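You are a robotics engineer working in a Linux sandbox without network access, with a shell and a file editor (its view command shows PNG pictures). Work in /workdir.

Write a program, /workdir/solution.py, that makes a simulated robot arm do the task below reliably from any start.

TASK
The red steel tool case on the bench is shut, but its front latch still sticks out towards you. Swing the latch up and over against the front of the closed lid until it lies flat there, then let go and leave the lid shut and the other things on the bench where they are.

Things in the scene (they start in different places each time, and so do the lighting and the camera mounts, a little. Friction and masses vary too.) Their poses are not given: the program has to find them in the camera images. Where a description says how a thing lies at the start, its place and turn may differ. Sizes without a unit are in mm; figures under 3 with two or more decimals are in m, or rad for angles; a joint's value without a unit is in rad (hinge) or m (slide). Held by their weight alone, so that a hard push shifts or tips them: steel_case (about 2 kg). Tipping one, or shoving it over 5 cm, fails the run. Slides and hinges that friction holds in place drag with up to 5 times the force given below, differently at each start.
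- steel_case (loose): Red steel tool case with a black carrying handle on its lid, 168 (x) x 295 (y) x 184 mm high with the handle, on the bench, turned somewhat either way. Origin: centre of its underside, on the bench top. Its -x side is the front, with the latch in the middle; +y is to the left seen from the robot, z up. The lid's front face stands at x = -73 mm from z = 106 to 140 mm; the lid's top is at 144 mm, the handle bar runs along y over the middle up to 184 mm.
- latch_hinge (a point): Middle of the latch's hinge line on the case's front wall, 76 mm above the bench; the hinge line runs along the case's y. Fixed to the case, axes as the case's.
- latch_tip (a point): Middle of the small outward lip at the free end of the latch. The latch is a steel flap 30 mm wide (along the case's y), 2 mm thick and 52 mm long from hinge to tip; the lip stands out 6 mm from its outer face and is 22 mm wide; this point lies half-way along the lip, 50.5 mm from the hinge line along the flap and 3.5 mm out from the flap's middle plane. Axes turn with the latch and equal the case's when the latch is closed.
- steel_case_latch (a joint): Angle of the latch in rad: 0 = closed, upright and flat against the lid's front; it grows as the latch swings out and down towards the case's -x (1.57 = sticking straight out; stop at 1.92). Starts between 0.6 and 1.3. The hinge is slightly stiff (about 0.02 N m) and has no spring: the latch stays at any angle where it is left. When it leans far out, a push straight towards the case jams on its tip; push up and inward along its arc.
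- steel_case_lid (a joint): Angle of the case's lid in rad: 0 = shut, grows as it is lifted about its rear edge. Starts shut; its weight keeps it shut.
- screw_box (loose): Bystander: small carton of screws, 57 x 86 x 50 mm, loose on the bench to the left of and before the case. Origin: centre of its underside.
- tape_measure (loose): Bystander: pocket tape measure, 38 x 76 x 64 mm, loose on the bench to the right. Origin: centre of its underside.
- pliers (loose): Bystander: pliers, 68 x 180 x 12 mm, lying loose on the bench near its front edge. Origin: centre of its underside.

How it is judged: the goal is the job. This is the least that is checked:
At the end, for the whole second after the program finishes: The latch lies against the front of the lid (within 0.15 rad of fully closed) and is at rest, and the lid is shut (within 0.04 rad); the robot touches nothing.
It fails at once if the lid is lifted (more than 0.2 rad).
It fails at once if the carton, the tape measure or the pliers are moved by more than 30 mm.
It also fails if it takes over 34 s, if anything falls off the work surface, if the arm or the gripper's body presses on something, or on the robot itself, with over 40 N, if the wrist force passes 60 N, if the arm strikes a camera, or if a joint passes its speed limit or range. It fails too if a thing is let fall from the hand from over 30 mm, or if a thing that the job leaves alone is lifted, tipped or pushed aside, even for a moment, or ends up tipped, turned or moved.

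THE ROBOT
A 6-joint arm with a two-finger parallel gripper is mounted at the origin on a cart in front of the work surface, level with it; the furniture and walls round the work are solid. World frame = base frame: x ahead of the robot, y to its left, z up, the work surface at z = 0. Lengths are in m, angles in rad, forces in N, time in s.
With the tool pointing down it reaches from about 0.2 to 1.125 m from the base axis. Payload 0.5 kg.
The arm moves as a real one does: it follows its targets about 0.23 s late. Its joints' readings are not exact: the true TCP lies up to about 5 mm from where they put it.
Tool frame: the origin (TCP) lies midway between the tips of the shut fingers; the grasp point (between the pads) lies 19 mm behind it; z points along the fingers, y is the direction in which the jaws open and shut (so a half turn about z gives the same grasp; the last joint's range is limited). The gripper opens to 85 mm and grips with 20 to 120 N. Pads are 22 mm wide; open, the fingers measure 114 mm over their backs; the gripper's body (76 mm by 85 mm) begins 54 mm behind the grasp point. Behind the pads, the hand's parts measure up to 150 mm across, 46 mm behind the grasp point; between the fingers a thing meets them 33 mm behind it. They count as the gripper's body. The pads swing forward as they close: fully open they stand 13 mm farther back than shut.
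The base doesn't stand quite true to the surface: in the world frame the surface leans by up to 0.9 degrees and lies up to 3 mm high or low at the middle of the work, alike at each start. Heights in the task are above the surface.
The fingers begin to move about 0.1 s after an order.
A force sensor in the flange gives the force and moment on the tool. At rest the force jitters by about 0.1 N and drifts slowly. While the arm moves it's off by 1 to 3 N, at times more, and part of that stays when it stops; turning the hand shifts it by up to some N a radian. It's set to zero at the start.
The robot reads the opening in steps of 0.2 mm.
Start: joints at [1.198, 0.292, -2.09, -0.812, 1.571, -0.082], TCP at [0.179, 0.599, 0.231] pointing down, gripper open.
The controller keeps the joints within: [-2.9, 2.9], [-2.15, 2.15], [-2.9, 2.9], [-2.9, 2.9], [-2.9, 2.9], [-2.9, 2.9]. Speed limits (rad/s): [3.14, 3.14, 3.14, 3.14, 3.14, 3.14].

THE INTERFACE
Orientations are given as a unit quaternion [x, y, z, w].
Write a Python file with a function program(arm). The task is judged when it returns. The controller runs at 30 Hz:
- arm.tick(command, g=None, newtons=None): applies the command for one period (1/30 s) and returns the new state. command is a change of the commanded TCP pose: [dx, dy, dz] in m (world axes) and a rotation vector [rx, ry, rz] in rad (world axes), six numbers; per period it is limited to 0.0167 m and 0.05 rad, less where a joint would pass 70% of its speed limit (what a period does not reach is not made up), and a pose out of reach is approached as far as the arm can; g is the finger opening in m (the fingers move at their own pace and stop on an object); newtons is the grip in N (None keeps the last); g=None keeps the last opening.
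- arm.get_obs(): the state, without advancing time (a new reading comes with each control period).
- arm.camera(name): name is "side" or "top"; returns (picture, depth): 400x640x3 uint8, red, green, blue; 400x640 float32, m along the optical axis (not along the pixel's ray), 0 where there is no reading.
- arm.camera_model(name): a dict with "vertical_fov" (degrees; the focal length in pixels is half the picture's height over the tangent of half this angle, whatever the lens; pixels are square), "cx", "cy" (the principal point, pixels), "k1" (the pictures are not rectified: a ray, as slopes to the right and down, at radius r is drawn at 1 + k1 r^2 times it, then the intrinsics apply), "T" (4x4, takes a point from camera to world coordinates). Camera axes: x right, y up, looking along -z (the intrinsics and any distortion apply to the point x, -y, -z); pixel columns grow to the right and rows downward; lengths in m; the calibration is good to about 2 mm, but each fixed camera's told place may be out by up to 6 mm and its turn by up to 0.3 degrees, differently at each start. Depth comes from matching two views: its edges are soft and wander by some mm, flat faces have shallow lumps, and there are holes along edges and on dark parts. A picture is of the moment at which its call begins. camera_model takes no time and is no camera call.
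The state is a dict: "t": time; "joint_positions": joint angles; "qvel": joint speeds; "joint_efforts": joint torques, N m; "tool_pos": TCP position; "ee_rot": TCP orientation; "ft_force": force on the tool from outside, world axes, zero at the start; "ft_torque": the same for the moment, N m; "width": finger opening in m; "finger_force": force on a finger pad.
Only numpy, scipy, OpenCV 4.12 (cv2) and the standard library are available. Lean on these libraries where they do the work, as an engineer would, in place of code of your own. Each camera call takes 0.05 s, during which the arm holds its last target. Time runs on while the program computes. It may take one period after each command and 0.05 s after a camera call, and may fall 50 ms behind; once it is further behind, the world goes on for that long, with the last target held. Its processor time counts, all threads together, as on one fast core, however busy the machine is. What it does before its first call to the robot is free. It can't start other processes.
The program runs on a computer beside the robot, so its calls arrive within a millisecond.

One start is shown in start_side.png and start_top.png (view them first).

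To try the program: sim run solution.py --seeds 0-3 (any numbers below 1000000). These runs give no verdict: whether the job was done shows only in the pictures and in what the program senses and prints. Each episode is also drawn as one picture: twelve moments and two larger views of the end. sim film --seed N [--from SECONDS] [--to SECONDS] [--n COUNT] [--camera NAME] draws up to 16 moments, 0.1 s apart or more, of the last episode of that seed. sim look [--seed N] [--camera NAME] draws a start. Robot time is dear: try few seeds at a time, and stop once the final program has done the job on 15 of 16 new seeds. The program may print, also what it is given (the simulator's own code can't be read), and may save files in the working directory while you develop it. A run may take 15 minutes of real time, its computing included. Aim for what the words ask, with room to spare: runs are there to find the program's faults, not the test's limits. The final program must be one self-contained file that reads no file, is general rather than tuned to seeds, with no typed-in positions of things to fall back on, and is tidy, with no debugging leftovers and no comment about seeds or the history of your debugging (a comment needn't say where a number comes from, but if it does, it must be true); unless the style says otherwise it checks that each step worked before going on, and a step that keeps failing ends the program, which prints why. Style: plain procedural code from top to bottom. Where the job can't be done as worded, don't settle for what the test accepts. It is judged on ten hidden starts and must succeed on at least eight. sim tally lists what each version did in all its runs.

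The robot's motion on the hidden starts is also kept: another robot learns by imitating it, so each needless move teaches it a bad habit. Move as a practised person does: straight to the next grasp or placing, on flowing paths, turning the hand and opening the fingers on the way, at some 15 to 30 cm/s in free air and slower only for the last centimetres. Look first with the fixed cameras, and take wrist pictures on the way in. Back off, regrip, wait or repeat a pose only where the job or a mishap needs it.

View /workdir/start_side.png

View /workdir/start_top.png

```bash
cd /workdir; ls -la; sim --help; sim run --help; sim look --help; sim film --help; python3 -c "import matplotlib; print(matplotlib.__version__)"; nproc
```

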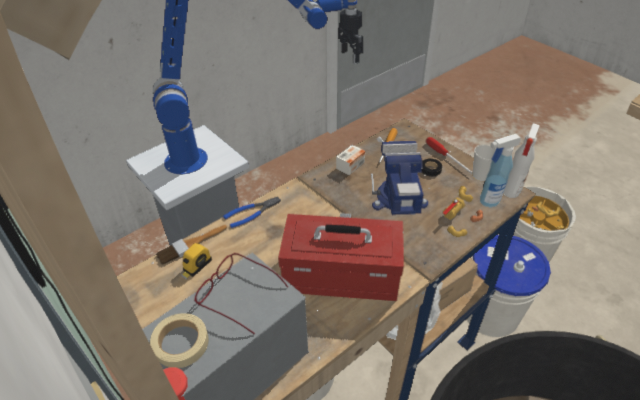

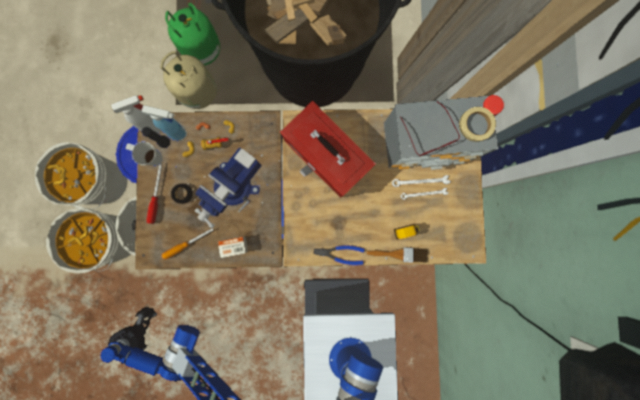

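```text
total 672
drwxr-xr-x  3 agent agent   4096 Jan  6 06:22 .
drwxr-xr-x 23 root  root    4096 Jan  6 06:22 ..
drwxr-xr-x  2 agent agent   4096 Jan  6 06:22 pics
-rw-r--r--  1 agent agent 314688 Jan  1  1970 start_side.png
-rw-r--r--  1 agent agent 356432 Jan  1  1970 start_top.png
usage: sim [-h] {run,look,film,tally} ...

positional arguments:
  {run,look,film,tally}

options:
  -h, --help            show this help message and exit
usage: sim run [-h] [--seeds SEEDS] [--film] program

positional arguments:
  program

options:
  -h, --help     show this help message and exit
  --seeds SEEDS
  --film
usage: sim look [-h] [--seed SEED] [--camera CAMERA]

options:
  -h, --help       show this help message and exit
  --seed SEED
  --camera CAMERA
usage: sim film [-h] [--seed SEED] [--from START] [--to STOP] [--n N]
                [--camera CAMERA]

options:
  -h, --help       show this help message and exit
  --seed SEED
  --from START
  --to STOP
  --n N
  --camera CAMERA
4
Traceback (most recent call last):
  File "<string>", line 1, in <module>
    import matplotlib; print(matplotlib.__version__)
    ^^^^^^^^^^^^^^^^^
ModuleNotFoundError: No module named 'matplotlib'
```

```bash
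cd /workdir; mkdir -p data; cat > cap.py <<'E'
import numpy as np, pickle, glob, time
def program(arm):
    d={'obs':arm.get_obs()}
    for c in ('top','side'):
        d[c]=[arm.camera(c) for _ in range(3)]
        d[c+'_m']=arm.camera_model(c)
    fn='data/cap_%d.pkl'%time.time_ns()
    pickle.dump(d,open(fn,'wb'))
    print(fn,d['obs'],d['top_m'],d['side_m'])
E
sim run cap.py --seeds 0-7; ls data pics
```

```text
seed 0: ran (1.6 s)
  peaks (forces smoothed over 0.04 s; joint_speed as a share of its limit): {'wrist_N': 0.05, 'joint_speed': 0.0}
  printed:
    data/cap_1799216584021797222.pkl {'t': 0.0, 'joint_positions': array([ 1.19820258,  0.29268815, -2.09173199, -0.81106351,  1.57080232,
           -0.08181265]), 'qvel': array([ 9.65050632e-04,  5.18218534e-05, -2.59155762e-03, -3.94102052e-04,
           -1.50829883e-03,  3.64708989e-04]), 'joint_efforts': array([-7.08443649e-02, -1.75357176e+01,  9.18320000e+00, -1.78872694e+00,
           -9.68432299e-03,  1.35174530e-02]), 'tool_pos': array([0.17888554, 0.59800387, 0.23015177]), 'ee_rot': array([ 8.02090554e-01,  5.97201059e-01, -1.08742629e-03,  6.75499902e-04]), 'ft_force': array([0., 0., 0.]), 'ft_torque': array([-2.75195463e-05, -3.87208808e-04,  2.34226635e-04]), 'finger_force': 0.0, 'width': 0.085314} {'vertical_fov': 53.15959819536932, 'cx': 317.23854093518867, 'cy': 192.81095741247498, 'k1': 0.010782923221565714, 'T': array([[ 0.00267493,  0.99664595, -0.08179059,  0.48010377],
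           [-0.9999951 ,  0.00253291, -0.0018401 ,  0.12669636],
           [-0.00162676,  0.08179511,  0.99664784,  1.40416776],
           [ 0.        ,  0.        ,  0.        ,  1.        ]])} {'vertical_fov': 44.62116968478561, 'cx': 320.5242584137166, 'cy': 203.17196323404573, 'k1': -0.11707277878969695, 'T': array([[ 0.62880201, -0.54180558,  0.55772282,  1.2926498 ],
           [ 0.77744308,  0.45080364, -0.43858675, -0.47111195],
           [-0.01379473,  0.70938198,  0.70468923,  1.01709654],
           [ 0.        ,  0.        ,  0.        ,  1.        ]])}
seed 1: ran (1.6 s)
  peaks (forces smoothed over 0.04 s; joint_speed as a share of its limit): {'wrist_N': 0.05, 'joint_speed': 0.0}
  printed:
    data/cap_1799216583022406579.pkl {'t': 0.0, 'joint_positions': array([ 1.19820838,  0.29269346, -2.09174007, -0.81106928,  1.57080395,
           -0.08179732]), 'qvel': array([-0.00019528,  0.00086978, -0.00234408,  0.00023441,  0.00172055,
            0.00182879]), 'joint_efforts': array([ -0.06352403, -17.57998364,   9.19990754,  -1.78371376,
             0.02761847,   0.03145027]), 'tool_pos': array([0.17888057, 0.598002  , 0.23014558]), 'ee_rot': array([ 8.02093398e-01,  5.97197231e-01, -1.09108701e-03,  6.76836576e-04]), 'ft_force': array([0., 0., 0.]), 'ft_torque': array([0.00448797, 0.00299181, 0.00169112]), 'finger_force': 0.0, 'width': 0.085314} {'vertical_fov': 53.15959819536932, 'cx': 317.23854093518867, 'cy': 192.81095741247498, 'k1': 0.010782923221565714, 'T': array([[-0.01926735,  0.99817505, -0.05723053,  0.47985871],
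           [-0.99981203, -0.01911208,  0.00325936,  0.11602059],
           [ 0.00215961,  0.05728257,  0.99835567,  1.39964993],
           [ 0.        ,  0.        ,  0.        ,  1.        ]])} {'vertical_fov': 44.62116968478561, 'cx': 320.5242584137166, 'cy': 203.17196323404573, 'k1': -0.11707277878969695, 'T': array([[ 0.60915526, -0.56577671,  0.55572168,  1.31034168],
           [ 0.79300067,  0.44244841, -0.41879511, -0.46619666],
           [-0.00893365,  0.69579891,  0.71818108,  1.040232  ],
           [ 0.        ,  0.        ,  0.        ,  1.        ]])}
seed 2: ran (1.6 s)
  peaks (forces smoothed over 0.04 s; joint_speed as a share of its limit): {'wrist_N': 0.05, 'joint_speed': 0.0}
  printed:
    data/cap_1799216583211434566.pkl {'t': 0.0, 'joint_positions': array([ 1.19821618,  0.29269366, -2.09173634, -0.81106405,  1.57079765,
           -0.08179267]), 'qvel': array([-0.00040453, -0.00017784,  0.0001558 ,  0.00090965,  0.00090751,
           -0.00086909]), 'joint_efforts': array([-7.07230959e-02, -1.76097398e+01,  9.18188079e+00, -1.78939990e+00,
           -6.62126286e-03, -2.43017211e-02]), 'tool_pos': array([0.17887748, 0.59800377, 0.23014641]), 'ee_rot': array([ 8.02092453e-01,  5.97198498e-01, -1.09013344e-03,  6.79967994e-04]), 'ft_force': array([0., 0., 0.]), 'ft_torque': array([-6.88954354e-05,  6.52004028e-04,  4.91671968e-04]), 'finger_force': 0.0, 'width': 0.085314} {'vertical_fov': 53.15959819536932, 'cx': 317.23854093518867, 'cy': 192.81095741247498, 'k1': 0.010782923221565714, 'T': array([[-0.02940297,  0.99644906, -0.07889703,  0.46626727],
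           [-0.99953159, -0.02998051, -0.00614537,  0.10840088],
           [-0.00848892,  0.07867938,  0.99686383,  1.42855857],
           [ 0.        ,  0.        ,  0.        ,  1.        ]])} {'vertical_fov': 44.62116968478561, 'cx': 320.5242584137166, 'cy': 203.17196323404573, 'k1': -0.11707277878969695, 'T': array([[ 0.64169826, -0.53580874,  0.54875527,  1.31539742],
           [ 0.76690167,  0.45687848, -0.45069268, -0.47123306],
           [-0.0092294 ,  0.71005003,  0.70409074,  1.0352785 ],
           [ 0.        ,  0.        ,  0.        ,  1.        ]])}
seed 3: ran (1.6 s)
  peaks (forces smoothed over 0.04 s; joint_speed as a share of its limit): {'wrist_N': 0.05, 'joint_speed': 0.0}
  printed:
    data/cap_1799216582516762197.pkl {'t': 0.0, 'joint_positions': array([ 1.19821056,  0.29269262, -2.09174213, -0.81106471,  1.57081175,
           -0.08180038]), 'qvel': array([-0.00068086,  0.00141236, -0.0007276 ,  0.00124366, -0.00044068,
           -0.00047505]), 'joint_efforts': array([-9.89766101e-02, -1.76597330e+01,  9.17427578e+00, -1.75152782e+00,
            9.30831986e-03, -4.82633723e-03]), 'tool_pos': array([0.17887697, 0.59800105, 0.23014448]), 'ee_rot': array([ 8.02091835e-01,  5.97199324e-01, -1.09560775e-03,  6.75060185e-04]), 'ft_force': array([0., 0., 0.]), 'ft_torque': array([-0.00353313,  0.00055339,  0.00269339]), 'finger_force': 0.0, 'width': 0.085314} {'vertical_fov': 53.15959819536932, 'cx': 317.23854093518867, 'cy': 192.81095741247498, 'k1': 0.010782923221565714, 'T': array([[-0.01252169,  0.99781048, -0.06494193,  0.48149337],
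           [-0.99989937, -0.01292808, -0.00584137,  0.10799162],
           [-0.00666816,  0.06486225,  0.99787195,  1.42340203],
           [ 0.        ,  0.        ,  0.        ,  1.        ]])} {'vertical_fov': 44.62116968478561, 'cx': 320.5242584137166, 'cy': 203.17196323404573, 'k1': -0.11707277878969695, 'T': array([[ 0.6320066 , -0.56221402,  0.53336953,  1.29233465],
           [ 0.77481062,  0.44476466, -0.44928043, -0.47367908],
           [ 0.01536784,  0.69720857,  0.71670359,  1.03207597],
           [ 0.        ,  0.        ,  0.        ,  1.        ]])}
seed 4: ran (1.6 s)
  peaks (forces smoothed over 0.04 s; joint_speed as a share of its limit): {'wrist_N': 0.05, 'joint_speed': 0.0}
  printed:
    data/cap_1799216621921237632.pkl {'t': 0.0, 'joint_positions': array([ 1.19820974,  0.29269371, -2.09173798, -0.81106006,  1.57080516,
           -0.08180077]), 'qvel': array([-5.74044444e-05,  9.71325171e-04, -1.38849184e-03, -4.44737622e-04,
           -8.83654597e-04,  7.63844944e-04]), 'joint_efforts': array([ -0.0766102 , -17.63593157,   9.17412458,  -1.77601314,
            -0.0368106 ,  -0.01845799]), 'tool_pos': array([0.17887922, 0.59800158, 0.23014504]), 'ee_rot': array([ 8.02091957e-01,  5.97199159e-01, -1.09453401e-03,  6.78274727e-04]), 'ft_force': array([0., 0., 0.]), 'ft_torque': array([ 0.00062675, -0.00117223,  0.00548546]), 'finger_force': 0.0, 'width': 0.085314} {'vertical_fov': 53.15959819536932, 'cx': 317.23854093518867, 'cy': 192.81095741247498, 'k1': 0.010782923221565714, 'T': array([[-0.03285777,  0.99593868, -0.08382425,  0.48203266],
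           [-0.99945662, -0.03252243,  0.00536324,  0.11423855],
           [ 0.00261529,  0.08395493,  0.99646612,  1.39623146],
           [ 0.        ,  0.        ,  0.        ,  1.        ]])} {'vertical_fov': 44.62116968478561, 'cx': 320.5242584137166, 'cy': 203.17196323404573, 'k1': -0.11707277878969695, 'T': array([[ 0.60055875, -0.58048669,  0.54987671,  1.2993616 ],
           [ 0.79938083,  0.42051678, -0.42913393, -0.4649282 ],
           [ 0.01787415,  0.69728104,  0.71657496,  1.04085021],
           [ 0.        ,  0.        ,  0.        ,  1.        ]])}
seed 5: ran (1.6 s)
  peaks (forces smoothed over 0.04 s; joint_speed as a share of its limit): {'wrist_N': 0.05, 'joint_speed': 0.0}
  printed:
    data/cap_1799216620905440320.pkl {'t': 0.0, 'joint_positions': array([ 1.19821099,  0.29268756, -2.09173949, -0.81107355,  1.57080626,
           -0.08180806]), 'qvel': array([ 0.00058193,  0.00234485, -0.00172927, -0.00119338,  0.00040794,
            0.00033833]), 'joint_efforts': array([-7.32711426e-02, -1.76978012e+01,  9.14031305e+00, -1.76045423e+00,
           -4.58708172e-02,  1.57306193e-02]), 'tool_pos': array([0.17887902, 0.59800385, 0.23015014]), 'ee_rot': array([ 8.02089418e-01,  5.97202588e-01, -1.08714029e-03,  6.73004081e-04]), 'ft_force': array([0., 0., 0.]), 'ft_torque': array([-0.00527916, -0.00185674, -0.00045039]), 'finger_force': 0.0, 'width': 0.085314} {'vertical_fov': 53.15959819536932, 'cx': 317.23854093518867, 'cy': 192.81095741247498, 'k1': 0.010782923221565714, 'T': array([[-1.98365559e-02,  9.95763020e-01, -8.97915289e-02,
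             4.56593996e-01],
           [-9.99802602e-01, -1.98575625e-02,  6.59458170e-04,
             1.14324044e-01],
           [-1.12637684e-03,  8.97868856e-02,  9.95960364e-01,
             1.42636076e+00],
           [ 0.00000000e+00,  0.00000000e+00,  0.00000000e+00,
             1.00000000e+00]])} {'vertical_fov': 44.62116968478561, 'cx': 320.5242584137166, 'cy': 203.17196323404573, 'k1': -0.11707277878969695, 'T': array([[ 0.63547951, -0.53114074,  0.56040638,  1.32123053],
           [ 0.7720079 ,  0.44932662, -0.44956577, -0.47634401],
           [-0.0130228 ,  0.71832799,  0.69558271,  1.02602707],
           [ 0.        ,  0.        ,  0.        ,  1.        ]])}
seed 6: ran (1.6 s)
  peaks (forces smoothed over 0.04 s; joint_speed as a share of its limit): {'wrist_N': 0.05, 'joint_speed': 0.0}
  printed:
    data/cap_1799216620907421185.pkl {'t': 0.0, 'joint_positions': array([ 1.19820206,  0.29268661, -2.0917397 , -0.81106719,  1.57079572,
           -0.08179367]), 'qvel': array([-0.00078111,  0.00202066, -0.00078761, -0.00057722, -0.00064676,
            0.00088903]), 'joint_efforts': array([-8.71071695e-02, -1.76394945e+01,  9.17964730e+00, -1.74437855e+00,
            2.56854642e-02,  1.51094116e-02]), 'tool_pos': array([0.17888591, 0.59800009, 0.23014971]), 'ee_rot': array([ 8.02096373e-01,  5.97193240e-01, -1.08672559e-03,  6.78964031e-04]), 'ft_force': array([0., 0., 0.]), 'ft_torque': array([ 0.00065296, -0.0035329 ,  0.00243606]), 'finger_force': 0.0, 'width': 0.085314} {'vertical_fov': 53.15959819536932, 'cx': 317.23854093518867, 'cy': 192.81095741247498, 'k1': 0.010782923221565714, 'T': array([[ 0.02383291,  0.99681456, -0.0761099 ,  0.46437807],
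           [-0.99969727,  0.0232978 , -0.00791108,  0.09559759],
           [-0.00611269,  0.07627541,  0.99706805,  1.42716042],
           [ 0.        ,  0.        ,  0.        ,  1.        ]])} {'vertical_fov': 44.62116968478561, 'cx': 320.5242584137166, 'cy': 203.17196323404573, 'k1': -0.11707277878969695, 'T': array([[ 0.64311564, -0.5473928 ,  0.53550294,  1.29561214],
           [ 0.76576002,  0.45631195, -0.45320082, -0.47625219],
           [ 0.00372247,  0.70152728,  0.71263288,  1.04128554],
           [ 0.        ,  0.        ,  0.        ,  1.        ]])}
seed 7: ran (1.6 s)
  peaks (forces smoothed over 0.04 s; joint_speed as a share of its limit): {'wrist_N': 0.05, 'joint_speed': 0.0}
  printed:
    data/cap_1799216624180064561.pkl {'t': 0.0, 'joint_positions': array([ 1.19820418,  0.29269391, -2.09174093, -0.81107577,  1.57080521,
           -0.08180618]), 'qvel': array([-0.00054312,  0.00063737, -0.00082257,  0.00045535,  0.00128213,
           -0.00060521]), 'joint_efforts': array([ -0.07748674, -17.60143481,   9.15228615,  -1.71218528,
            -0.03248725,  -0.04693091]), 'tool_pos': array([0.17888316, 0.59800219, 0.23014585]), 'ee_rot': array([ 8.02092009e-01,  5.97199102e-01, -1.08922171e-03,  6.74921632e-04]), 'ft_force': array([0., 0., 0.]), 'ft_torque': array([ 0.00416325, -0.00145113, -0.00384395]), 'finger_force': 0.0, 'width': 0.085314} {'vertical_fov': 53.15959819536932, 'cx': 317.23854093518867, 'cy': 192.81095741247498, 'k1': 0.010782923221565714, 'T': array([[-0.01566474,  0.99784151, -0.06377249,  0.48116323],
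           [-0.99961185, -0.01415913,  0.02399312,  0.12495697],
           [ 0.02303836,  0.06412358,  0.997676  ,  1.39639431],
           [ 0.        ,  0.        ,  0.        ,  1.        ]])} {'vertical_fov': 44.62116968478561, 'cx': 320.5242584137166, 'cy': 203.17196323404573, 'k1': -0.11707277878969695, 'T': array([[ 0.6233995 , -0.55179565,  0.55398071,  1.29442217],
           [ 0.7817643 ,  0.42649168, -0.45491695, -0.49010871],
           [ 0.01475303,  0.71667733,  0.69724884,  1.01128283],
           [ 0.        ,  0.        ,  0.        ,  1.        ]])}
8 run
data:
cap_1799216582516762197.pkl
cap_1799216583022406579.pkl
cap_1799216583211434566.pkl
cap_1799216584021797222.pkl
cap_1799216620905440320.pkl
cap_1799216620907421185.pkl
cap_1799216621921237632.pkl
cap_1799216624180064561.pkl

pics:
```

```bash
cd /workdir/data; mv cap_1799216584021797222.pkl s0.pkl; mv cap_1799216583022406579.pkl s1.pkl; mv cap_1799216583211434566.pkl s2.pkl; mv cap_1799216582516762197.pkl s3.pkl; mv cap_1799216621921237632.pkl s4.pkl; mv cap_1799216620905440320.pkl s5.pkl; mv cap_1799216620907421185.pkl s6.pkl; mv cap_1799216624180064561.pkl s7.pkl; cd ..
cat > v1.py <<'E'
import pickle,numpy as np,cv2
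rows=[];rows2=[];rows3=[]
for s in range(8):
    d=pickle.load(open(f'data/s{s}.pkl','rb'))
    im,dp=d['top'][0]
    rows.append(cv2.resize(im[80:280,200:420,::-1],None,fx=2,fy=2,interpolation=cv2.INTER_CUBIC))
    c=cv2.applyColorMap(np.clip((1.47-dp)/.28*255,0,255).astype('u1'),cv2.COLORMAP_TURBO);c[dp==0]=0
    rows2.append(cv2.resize(c[80:280,200:420],None,fx=2,fy=2,interpolation=cv2.INTER_NEAREST))
    im,dp=d['side'][0]
    rows3.append(cv2.resize(im[140:340,230:450,::-1],None,fx=2,fy=2,interpolation=cv2.INTER_CUBIC))
    print([np.median(np.abs(d['top'][0][1]-d['top'][1][1])[100:250,250:400])])
for n,r in (('a',rows),('b',rows2),('c',rows3)):
    cv2.imwrite(f'{n}.png',np.vstack([np.hstack(r[:4]),np.hstack(r[4:])]))
E
python3 v1.py; ls pics
```

View /workdir/a.png

View /workdir/b.png

View /workdir/c.png

```text
[np.float32(0.0035569668)]
[np.float32(0.003386259)]
[np.float32(0.0036360621)]
[np.float32(0.0035445094)]
[np.float32(0.0034217238)]
[np.float32(0.0035325289)]
[np.float32(0.0034083724)]
[np.float32(0.0033327937)]
```

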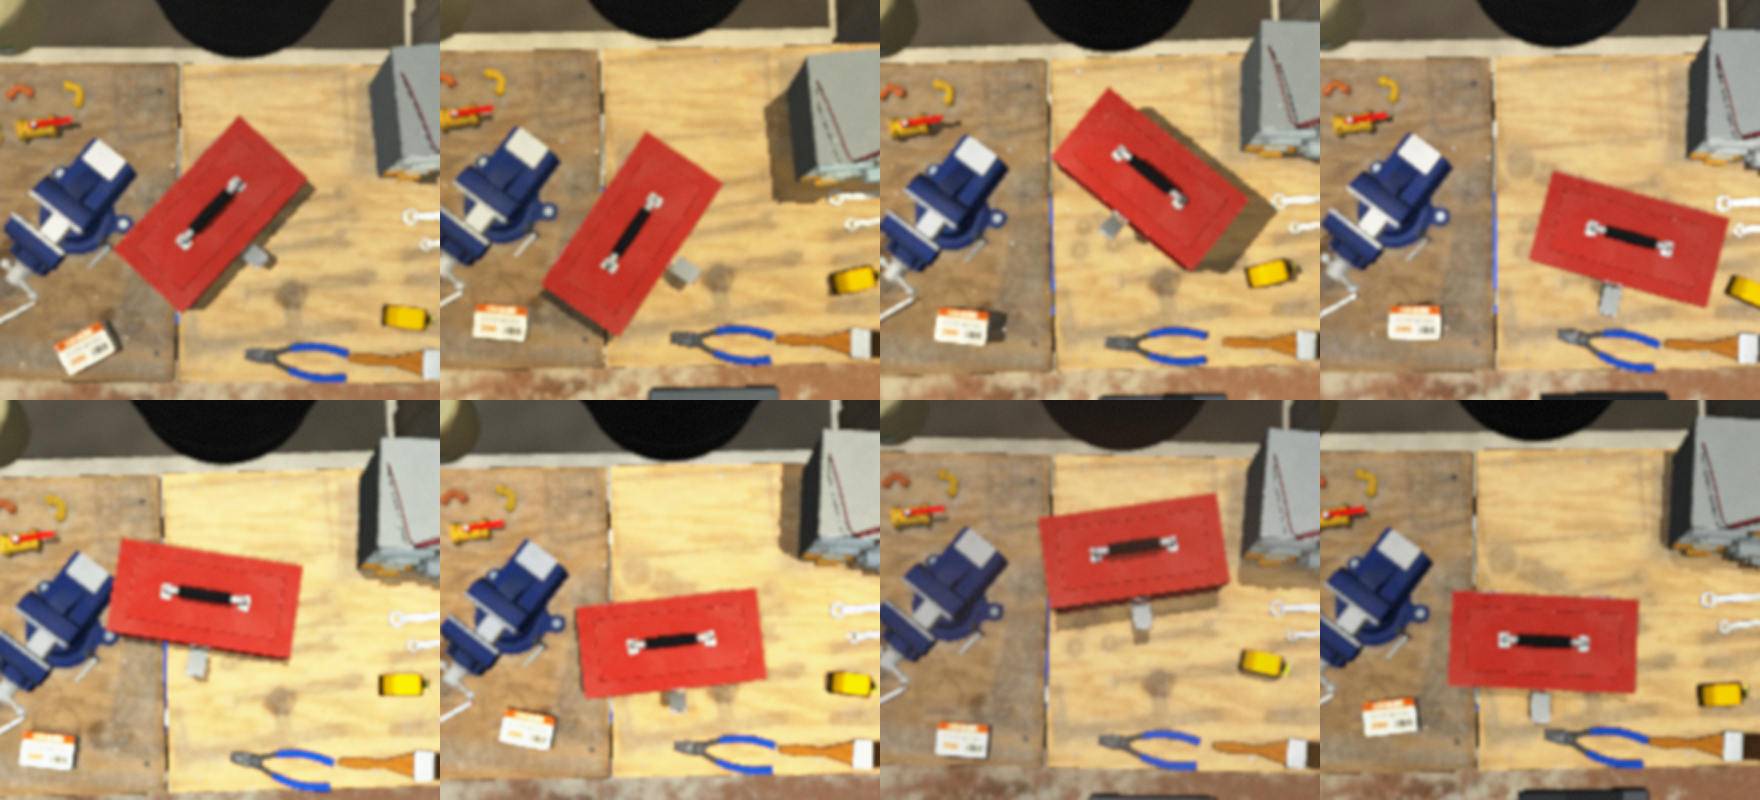

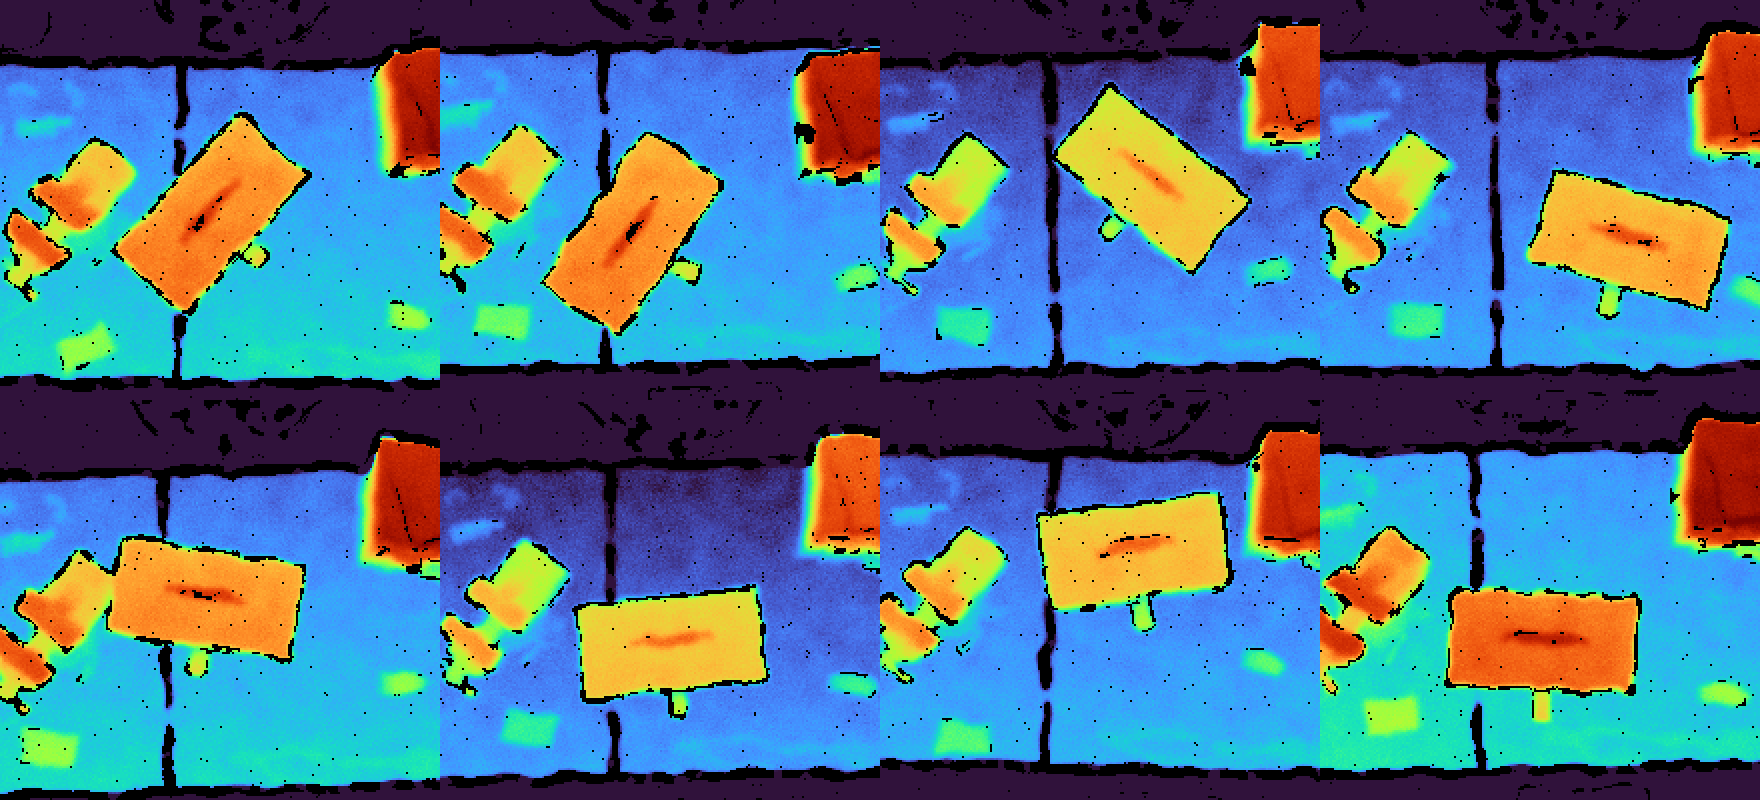

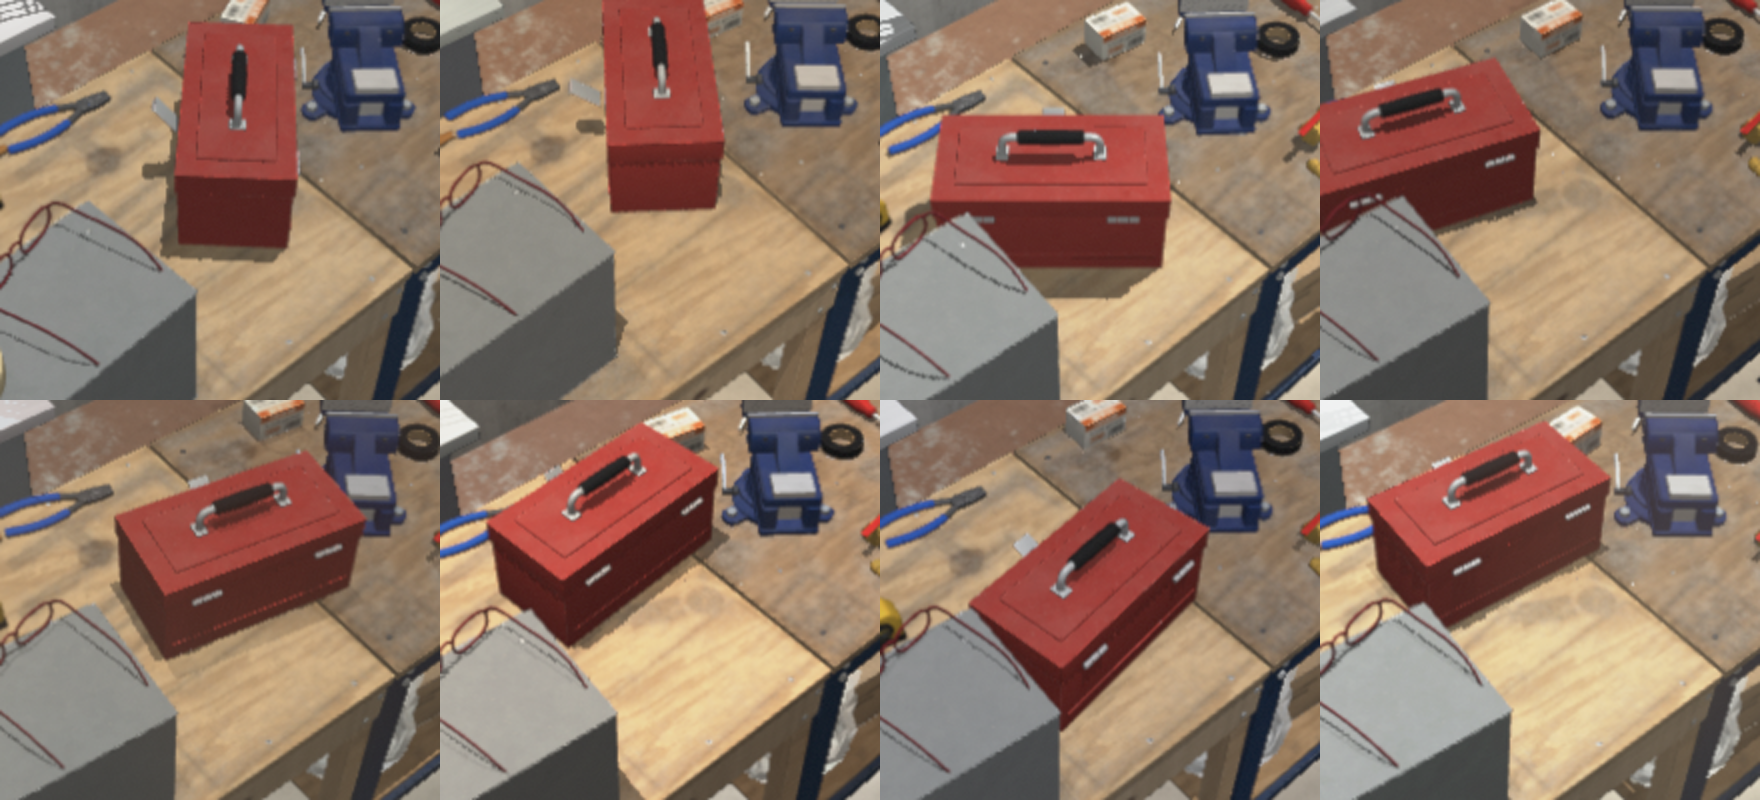

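```bash
cd /workdir; cat > per.py <<'E'
import numpy as np,cv2,pickle,time,glob
from scipy.optimize import least_squares
from scipy.spatial.transform import Rotation as Rot
def focal(m): return 200/np.tan(np.radians(m['vertical_fov'])/2)
def rays(m,u,v):
    f=focal(m);x=(u-m['cx'])/f;y=(v-m['cy'])/f;s=1
    for _ in range(4): s=1+m['k1']*(x*x+y*y)/s**2
    return np.stack([x/s,-y/s,-np.ones_like(x)],-1)@m['T'][:3,:3].T
def project(m,P):
    c=(P-m['T'][:3,3])@m['T'][:3,:3];x=c[:,0]/-c[:,2];y=c[:,1]/c[:,2];s=1+m['k1']*(x*x+y*y);f=focal(m)
    return np.stack([m['cx']+f*x*s,m['cy']+f*y*s],1)
def load(s,c):
    d=pickle.load(open(f'data/s{s}.pkl','rb'));m=d[c+'_m']
    im=np.mean([a for a,b in d[c]],0).astype('f4');D=np.array([b for a,b in d[c]]);n=(D>0).sum(0);dp=D.sum(0)/np.maximum(n,1)
    v,u=np.mgrid[:400,:640].astype('f8');P=m['T'][:3,3]+rays(m,u,v)*dp[...,None];P[n==0]=np.nan
    return im,P,m
if __name__=='__main__':
  out=[]
  for s in range(8):
    for c in('top','side'):
        im,P,m=load(s,c)
        b=(np.abs(P[...,2])<.02)&(P[...,0]>.3)&(P[...,0]<.72)&(P[...,1]>-.35)&(P[...,1]<.18)
        Q=P[b];A=np.c_[np.ones(len(Q)),Q[:,0]-.5,Q[:,1]]
        r=least_squares(lambda p:A@p-Q[:,2],np.zeros(3),loss='cauchy',f_scale=.003)
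        red=(im[...,0]-np.maximum(im[...,1],im[...,2]))/(im[...,0]+1)
        k=(red>.45)&(P[...,2]>.125)&(P[...,2]<.16)
        n,l,st,_=cv2.connectedComponentsWithStats(k.astype('u1'));k=l==1+st[1:,4].argmax()
        print(s,c,'plane',np.round(r.x[0]*1e3,1),np.degrees(r.x[1:]).round(2),'lid',np.median(P[k],0).round(4), np.median(im[k],0))
        if s in(0,6): out.append(cv2.applyColorMap(np.clip(red*300,0,255).astype('u1'),cv2.COLORMAP_TURBO))
  cv2.imwrite('a.png',np.vstack([np.hstack(out[:2]),np.hstack(out[2:])]))
E
python3 per.py
```

View /workdir/a.png

```text
0 top plane 4.3 [-0.34  0.32] lid [0.6018 0.1681 0.1462] [187.33333   57.        45.333332]
0 side plane 4.7 [-0.31  0.23] lid [0.6327 0.141  0.1458] [154.33333   68.333336  62.      ]
1 top plane -9.3 [-0.35  0.3 ] lid [0.5414 0.1794 0.135 ] [193.        56.        41.666668]
1 side plane -1.3 [-0.8   0.09] lid [0.5811 0.1497 0.1407] [159.66667   68.        60.333332]
2 top plane 1.3 [-0.24  0.38] lid [0.6437 0.0575 0.1428] [194.33333   57.666668  44.666668]
2 side plane -1.6 [0.84 0.53] lid [0.6616 0.0456 0.1377] [174.        76.333336  69.333336]
3 top plane 3.9 [-0.55 -0.05] lid [ 0.5416 -0.0045  0.1451] [192.33333   58.666668  48.      ]
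3 side plane 3.1 [-1.02  0.28] lid [ 0.5735 -0.0208  0.142 ] [156.        67.666664  61.333332]
4 top plane -6.1 [-0.25  0.17] lid [0.6314 0.1563 0.136 ] [227.66667   70.        54.333332]
4 side plane 4.8 [-0.48  0.34] lid [0.6632 0.1247 0.1446] [159.  70.  62.]
5 top plane -2.9 [-0.51  0.03] lid [0.5409 0.1215 0.1388] [228.        67.666664  51.      ]
5 side plane 6.3 [-0.7   0.38] lid [0.5714 0.0873 0.1459] [195.        79.333336  70.      ]
6 top plane 12.6 [ 0.01 -0.03] lid [0.679  0.0801 0.1532] [195.33333   66.        51.666668]
6 side plane -8.1 [-0.26  0.09] lid [0.7081 0.0619 0.1344] [156.  66.  61.]
7 top plane 4.2 [-0.1   0.33] lid [0.5368 0.1152 0.1458] [188.33333   54.        42.666668]
7 side plane 7.7 [-0.53  0.33] lid [0.5614 0.0771 0.1464] [190.        84.333336  75.666664]
```

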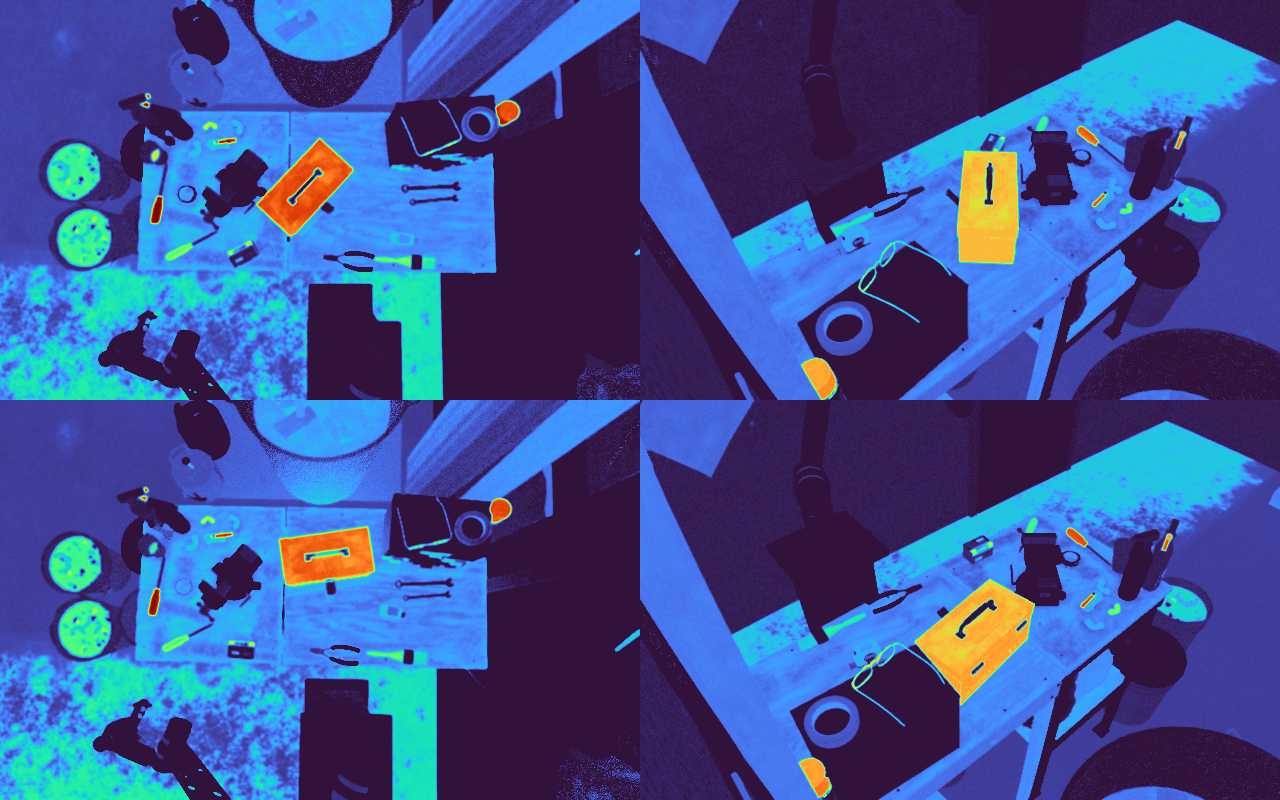

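```bash
cd /workdir; cat > per2.py <<'E'
from per import *
def corners(p,dims):
    x,y,z,a=p;hx,hy,bx,by=dims
    L=np.array([(sx*w,sy*l,h) for w,l,h in((hx,hy,.140),(hx,hy,.106),(bx,by,0)) for sx in(-1,1) for sy in(-1,1)])
    return L@Rot.from_euler('z',a).as_matrix().T+[x,y,z]
def outline(im,P,seed=None):
    red=(im[...,0]-np.maximum(im[...,1],im[...,2]))/(im[...,0]+1)
    k=(red>.45)&(np.abs(P[...,2]-.142)<.025)
    n,l,st,_=cv2.connectedComponentsWithStats(k.astype('u1'));lid=l==1+st[1:,4].argmax()
    lv=np.median(red[lid])
    U=4
    big=cv2.resize(red,None,fx=U,fy=U,interpolation=cv2.INTER_LINEAR)
    cs,_=cv2.findContours(cv2.morphologyEx((big>.72*lv).astype('u1'),cv2.MORPH_OPEN,np.ones((9,9),'u1')),cv2.RETR_EXTERNAL,cv2.CHAIN_APPROX_NONE)
    v,u=np.nonzero(lid);c=(U*np.median(u),U*np.median(v))
    c=max(cs,key=lambda k:cv2.pointPolygonTest(k,c,True))
    return (c[::4,0]+.5)/U-.5,P[lid]
def dist(m,pts,C):
    uv=project(m,C);h=uv[cv2.convexHull(uv.astype('f4'),returnPoints=False)[:,0]]
    e=np.roll(h,-1,0)-h;n=np.c_[e[:,1],-e[:,0]];n/=np.linalg.norm(n,axis=1)[:,None]
    return (pts@n.T-(h*n).sum(1)).max(1)
if __name__=='__main__':
  dims=(.073,.1475,.070,.1445)
  tiles=[]
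  for s in range(8):
    res={};O={}
    for c in('top','side'):
        im,P,m=load(s,c);pts,L=outline(im,P);O[c]=(m,pts)
        if c=='top':
            ce=L.mean(0);w,V=np.linalg.eigh(np.cov(L[:,:2].T));a=np.arctan(V[1,0]/V[0,0]);p0=[ce[0],ce[1],a,0]
        r=least_squares(lambda p:dist(m,pts,corners([p[0],p[1],0,p[2]],dims))-p[3],p0,loss='cauchy',f_scale=.5,x_scale=[.003,.003,.02,1])
        res[c]=r.x
        r2=least_squares(lambda p:dist(m,pts,corners([p[0],p[1],0,p[2]],[p[3],p[4],p[3]-.003,p[4]-.003])),[*r.x[:3],.073,.1475],loss='cauchy',f_scale=.5,x_scale=[.003,.003,.02,.003,.003])
        print(s,c,r.x.round(4),np.median(abs(r.fun)).round(2),r2.x[3:].round(4))
        uv=project(m,corners([*r.x[:2],0,r.x[2]],dims));o=uv.mean(0).astype(int)-[75,75]
        t=cv2.resize(im[o[1]:o[1]+150,o[0]:o[0]+150,::-1].astype('u1'),None,fx=3,fy=3)
        cv2.polylines(t,[cv2.convexHull(((uv-o+.5)*3).astype('i4'))],True,(0,255,0))
        for q in pts: cv2.circle(t,tuple(((q-o+.5)*3).astype(int)),0,(255,255,0))
        tiles.append(t)
    print('   diff',((res['top']-res['side'])[:3]*1e3).round(1))
  cv2.imwrite('a.png',np.vstack([np.hstack(tiles[i:i+4]) for i in(0,4,8,12)]))
E
python3 per2.py
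```

View /workdir/a.png

```text
0 top [0.6013 0.1698 0.8204 0.3282] 0.21 [0.0744 0.1453]
0 side [0.5961 0.1724 0.8259 0.1748] 0.25 [0.0738 0.1466]
   diff [ 5.2 -2.7 -5.5]
1 top [ 0.5415  0.1811  0.9518 -0.1906] 0.17 [0.0728 0.1461]
1 side [0.5472 0.1731 0.9521 0.145 ] 0.24 [0.0738 0.1457]
   diff [-5.8  8.  -0.3]
2 top [ 0.6464  0.0566 -0.7065 -0.1651] 0.27 [0.0733 0.1461]
2 side [ 0.6478  0.0591 -0.7105 -0.4628] 0.37 [0.0722 0.1453]
   diff [-1.5 -2.5  4. ]
3 top [ 0.5435 -0.0023 -0.2792 -0.258 ] 0.25 [0.0727 0.145 ]
3 side [ 0.5478  0.0023 -0.3018 -0.5385] 0.41 [0.0723 0.145 ]
   diff [-4.3 -4.5 22.6]
4 top [ 0.6349  0.1554 -0.1884 -0.3062] 0.3 [0.0727 0.1446]
4 side [ 0.6367  0.15   -0.1746 -0.4365] 0.29 [0.072 0.14 ]
   diff [ -1.8   5.3 -13.8]
5 top [ 0.5456  0.122   0.0867 -0.2298] 0.25 [0.0728 0.1456]
5 side [ 0.542   0.1222  0.1061 -0.1413] 0.32 [0.0733 0.1451]
   diff [  3.7  -0.2 -19.4]
6 top [ 0.6894  0.0799  0.1637 -0.6125] 0.15 [0.0707 0.1458]
6 side [ 0.6933  0.0841  0.166  -0.1037] 0.12 [0.0728 0.1329]
   diff [-3.9 -4.2 -2.3]
7 top [ 0.5368  0.1137 -0.06   -0.2723] 0.26 [0.0727 0.1452]
7 side [ 0.531   0.1157 -0.0474 -0.5079] 0.42 [0.072  0.1446]
   diff [  5.8  -1.9 -12.5]
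```

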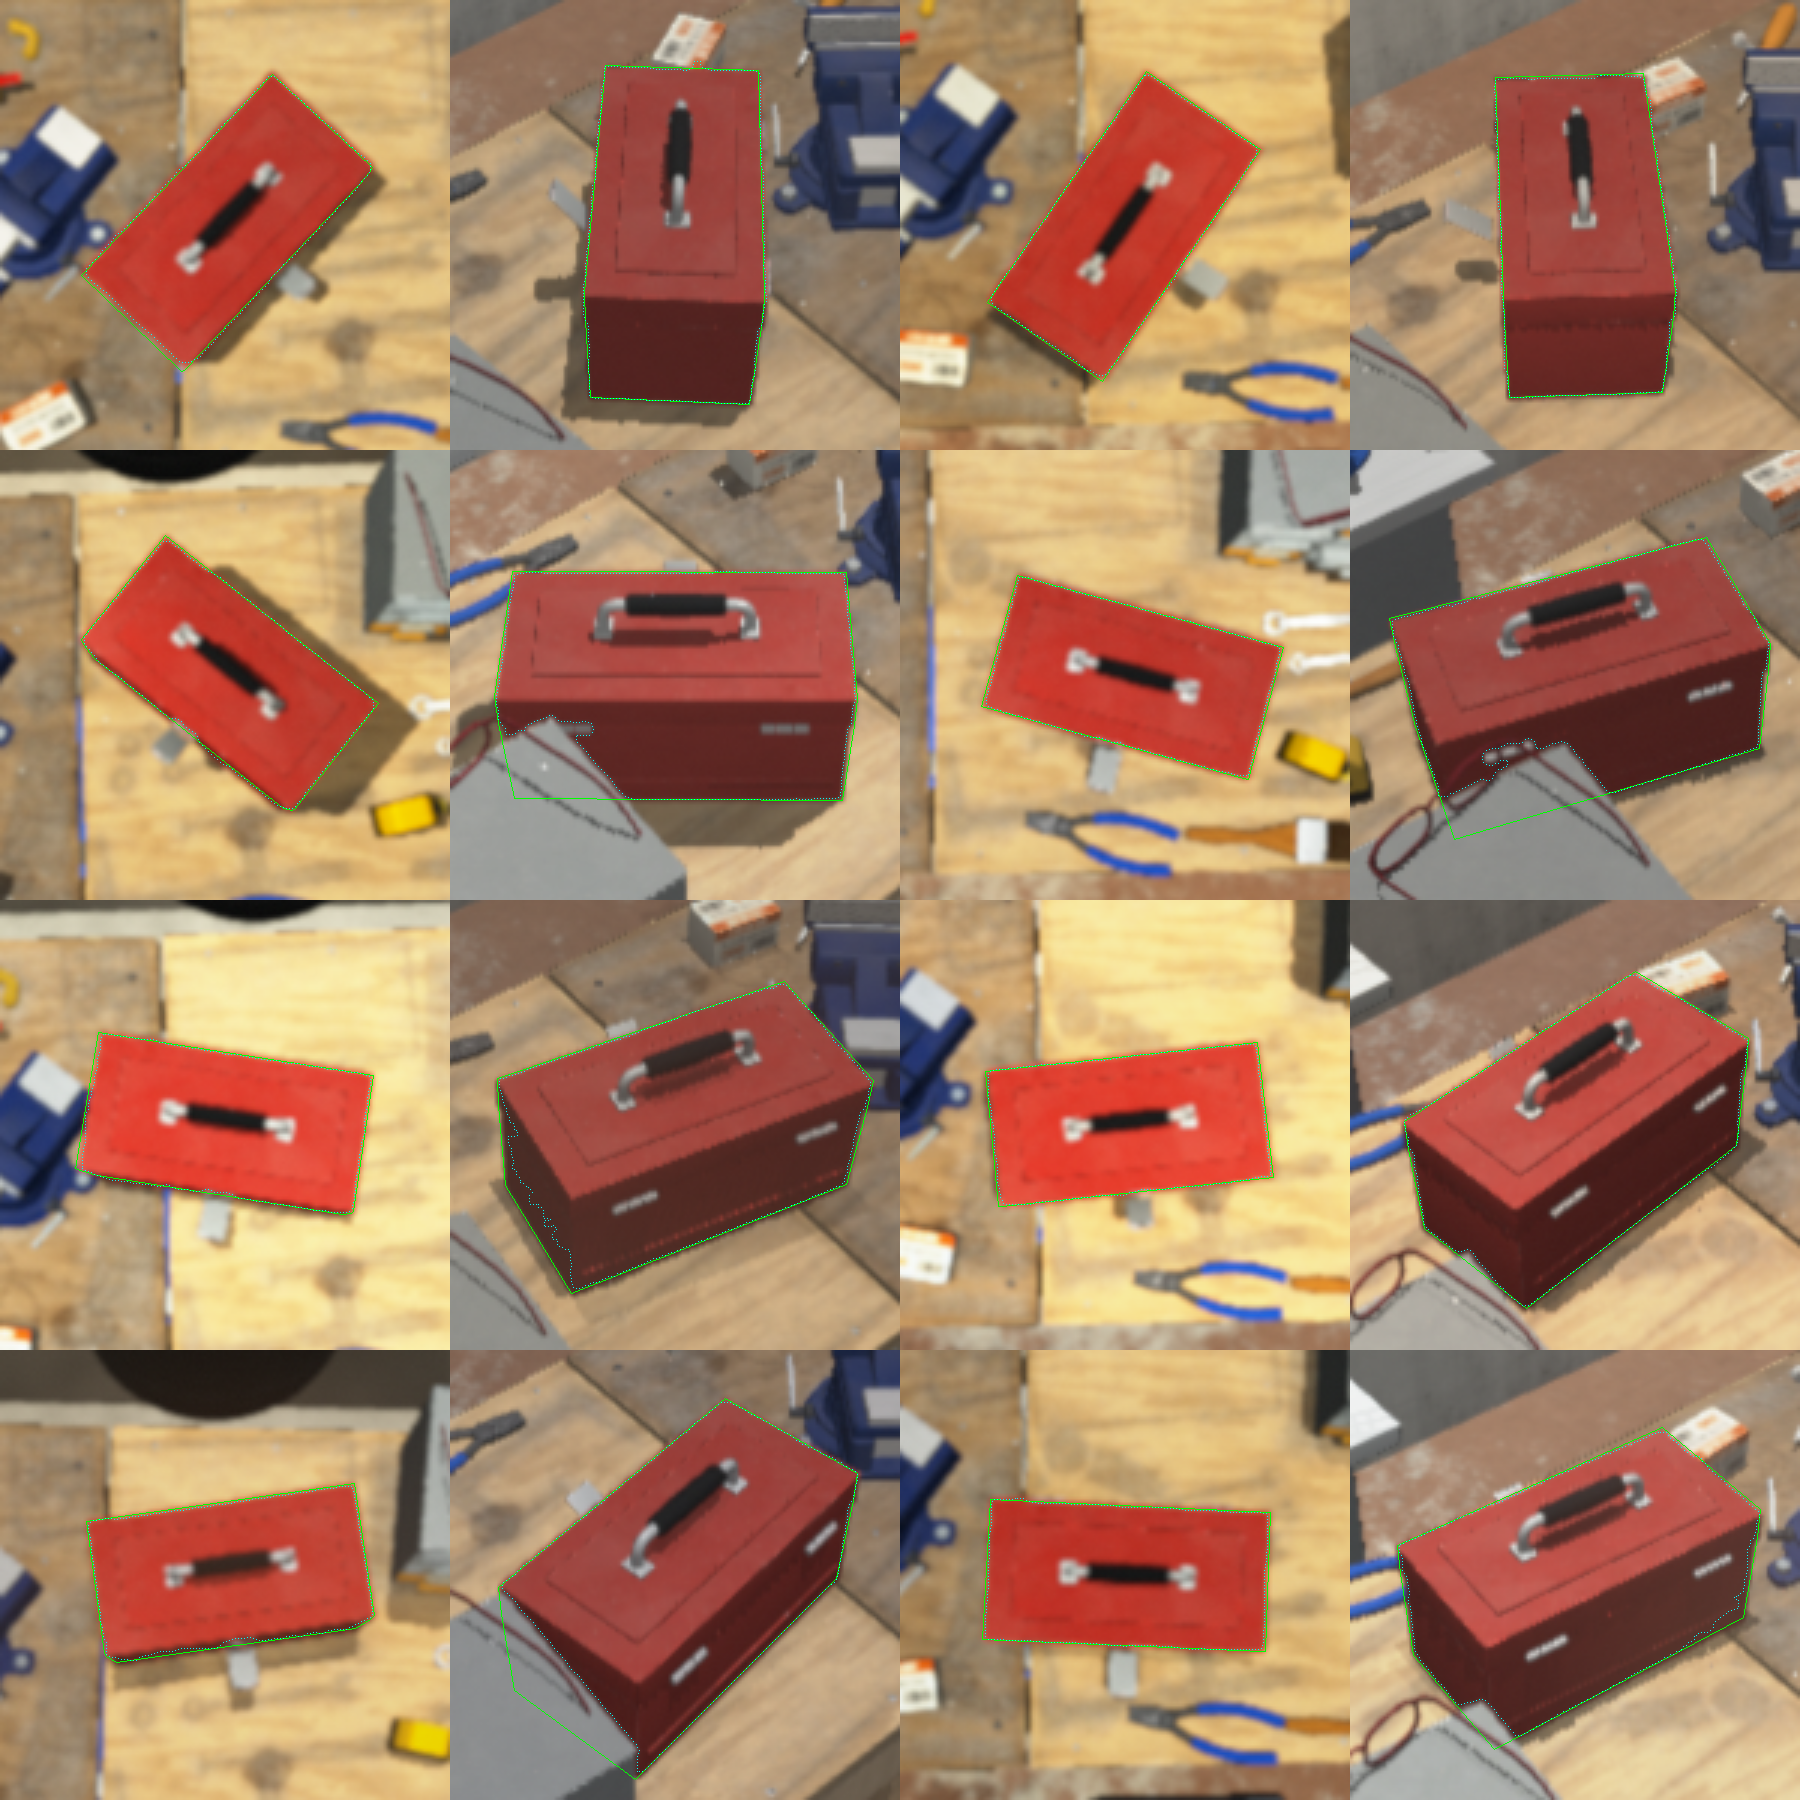

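```bash
cd /workdir; cat > per3.py <<'E'
from per2 import *
from scipy.ndimage import map_coordinates
dims=(.073,.146,.070,.143)
np.set_printoptions(linewidth=200,suppress=True)
for s in range(8):
    im,P,m=load(s,'top');pts,L=outline(im,P)
    ce=L.mean(0);w,V=np.linalg.eigh(np.cov(L[:,:2].T));a=np.arctan(V[1,0]/V[0,0]);p0=[ce[0],ce[1],a,0]
    p=least_squares(lambda p:dist(m,pts,corners([p[0],p[1],0,p[2]],dims))-p[3],p0,loss='cauchy',f_scale=.5,x_scale=[.003,.003,.02,1]).x
    R=Rot.from_euler('z',p[2]).as_matrix();o=np.array([p[0],p[1],0]);c=m['T'][:3,3]
    k=(c[2]-.142)/(c[2]-np.median(L[:,2]))
    Q=(c+(P-c)*k-o)@R
    u=-.074-Q[...,0];v=Q[...,2]-.076
    sel=(abs(Q[...,1])<.009)&(u>.008)&(u<.065)&(v>-.01)
    print(s,sel.sum(),'ang',np.percentile(np.arctan2(u,v)[sel],[10,25,50,75]).round(2),'r',np.percentile(np.hypot(u,v)[sel],[50,90]).round(3))
    th=np.arange(0,1.6,.02);out=[]
    def col(r,t,du=0):
        X=np.array([[-.074-r*np.sin(t)-du,y,.076+r*np.cos(t)] for y in np.linspace(-.008,.008,5)])@R.T+o
        uv=project(m,X);return np.array([map_coordinates(im[...,i],uv.T[::-1],order=1).mean() for i in range(3)])
    sat=lambda c:(c[0]-c[2])/c.sum()
    sc=[sat(col(.052,t,.004))-sat(col(.052,t,-.004)) for t in th]
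    print('   colour',th[np.argmax(sc)],np.max(sc).round(2))
    print('   ',[(int(b*1e3),int(np.median(v[sel&(abs(u-b)<.003)])*1e3)) for b in np.arange(.01,.06,.005) if (sel&(abs(u-b)<.003)).any()])
E
python3 per3.py
```

```text
0 53 ang [0.77 0.79 0.89 1.1 ] r [0.032 0.042]
   colour 0.9400000000000001 0.13
    [(10, 3), (15, 11), (19, 19), (24, 23), (30, 28), (34, 22), (39, 1)]
1 69 ang [0.96 1.01 1.07 1.31] r [0.033 0.05 ]
   colour 1.4000000000000001 0.13
    [(10, -3), (15, 7), (19, 11), (24, 15), (30, 16), (34, 18), (39, 22), (45, 22), (49, 13)]
2 52 ang [0.78 0.82 0.89 1.15] r [0.038 0.049]
   colour 1.08 0.11
    [(10, -2), (15, 7), (19, 17), (24, 22), (30, 28), (34, 33), (39, 25), (45, 4)]
3 67 ang [1.12 1.15 1.22 1.4 ] r [0.035 0.051]
   colour 1.54 0.09
    [(10, -8), (15, 0), (19, 7), (24, 10), (30, 14), (34, 15), (39, 16), (45, 18), (49, 8), (54, -4)]
4 54 ang [0.99 1.06 1.18 1.52] r [0.032 0.044]
   colour 1.32 0.12
    [(10, -8), (15, -1), (19, 6), (24, 12), (30, 15), (34, 23), (39, 19), (45, 0)]
5 50 ang [0.77 0.82 0.96 1.4 ] r [0.032 0.043]
   colour 0.88 0.1
    [(10, -1), (15, 9), (19, 18), (24, 22), (30, 27), (34, 23), (39, 8)]
6 65 ang [1.09 1.11 1.19 1.4 ] r [0.035 0.049]
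   colour 1.58 0.12
    [(10, 0), (15, 3), (19, 8), (24, 11), (30, 13), (34, 16), (39, 18), (45, 16), (49, 0)]
7 64 ang [1.2  1.24 1.31 1.48] r [0.03  0.047]
   colour 1.52 0.06
    [(10, 0), (15, 2), (19, 6), (24, 7), (30, 9), (34, 9), (39, 13), (45, 12), (49, 6)]
```

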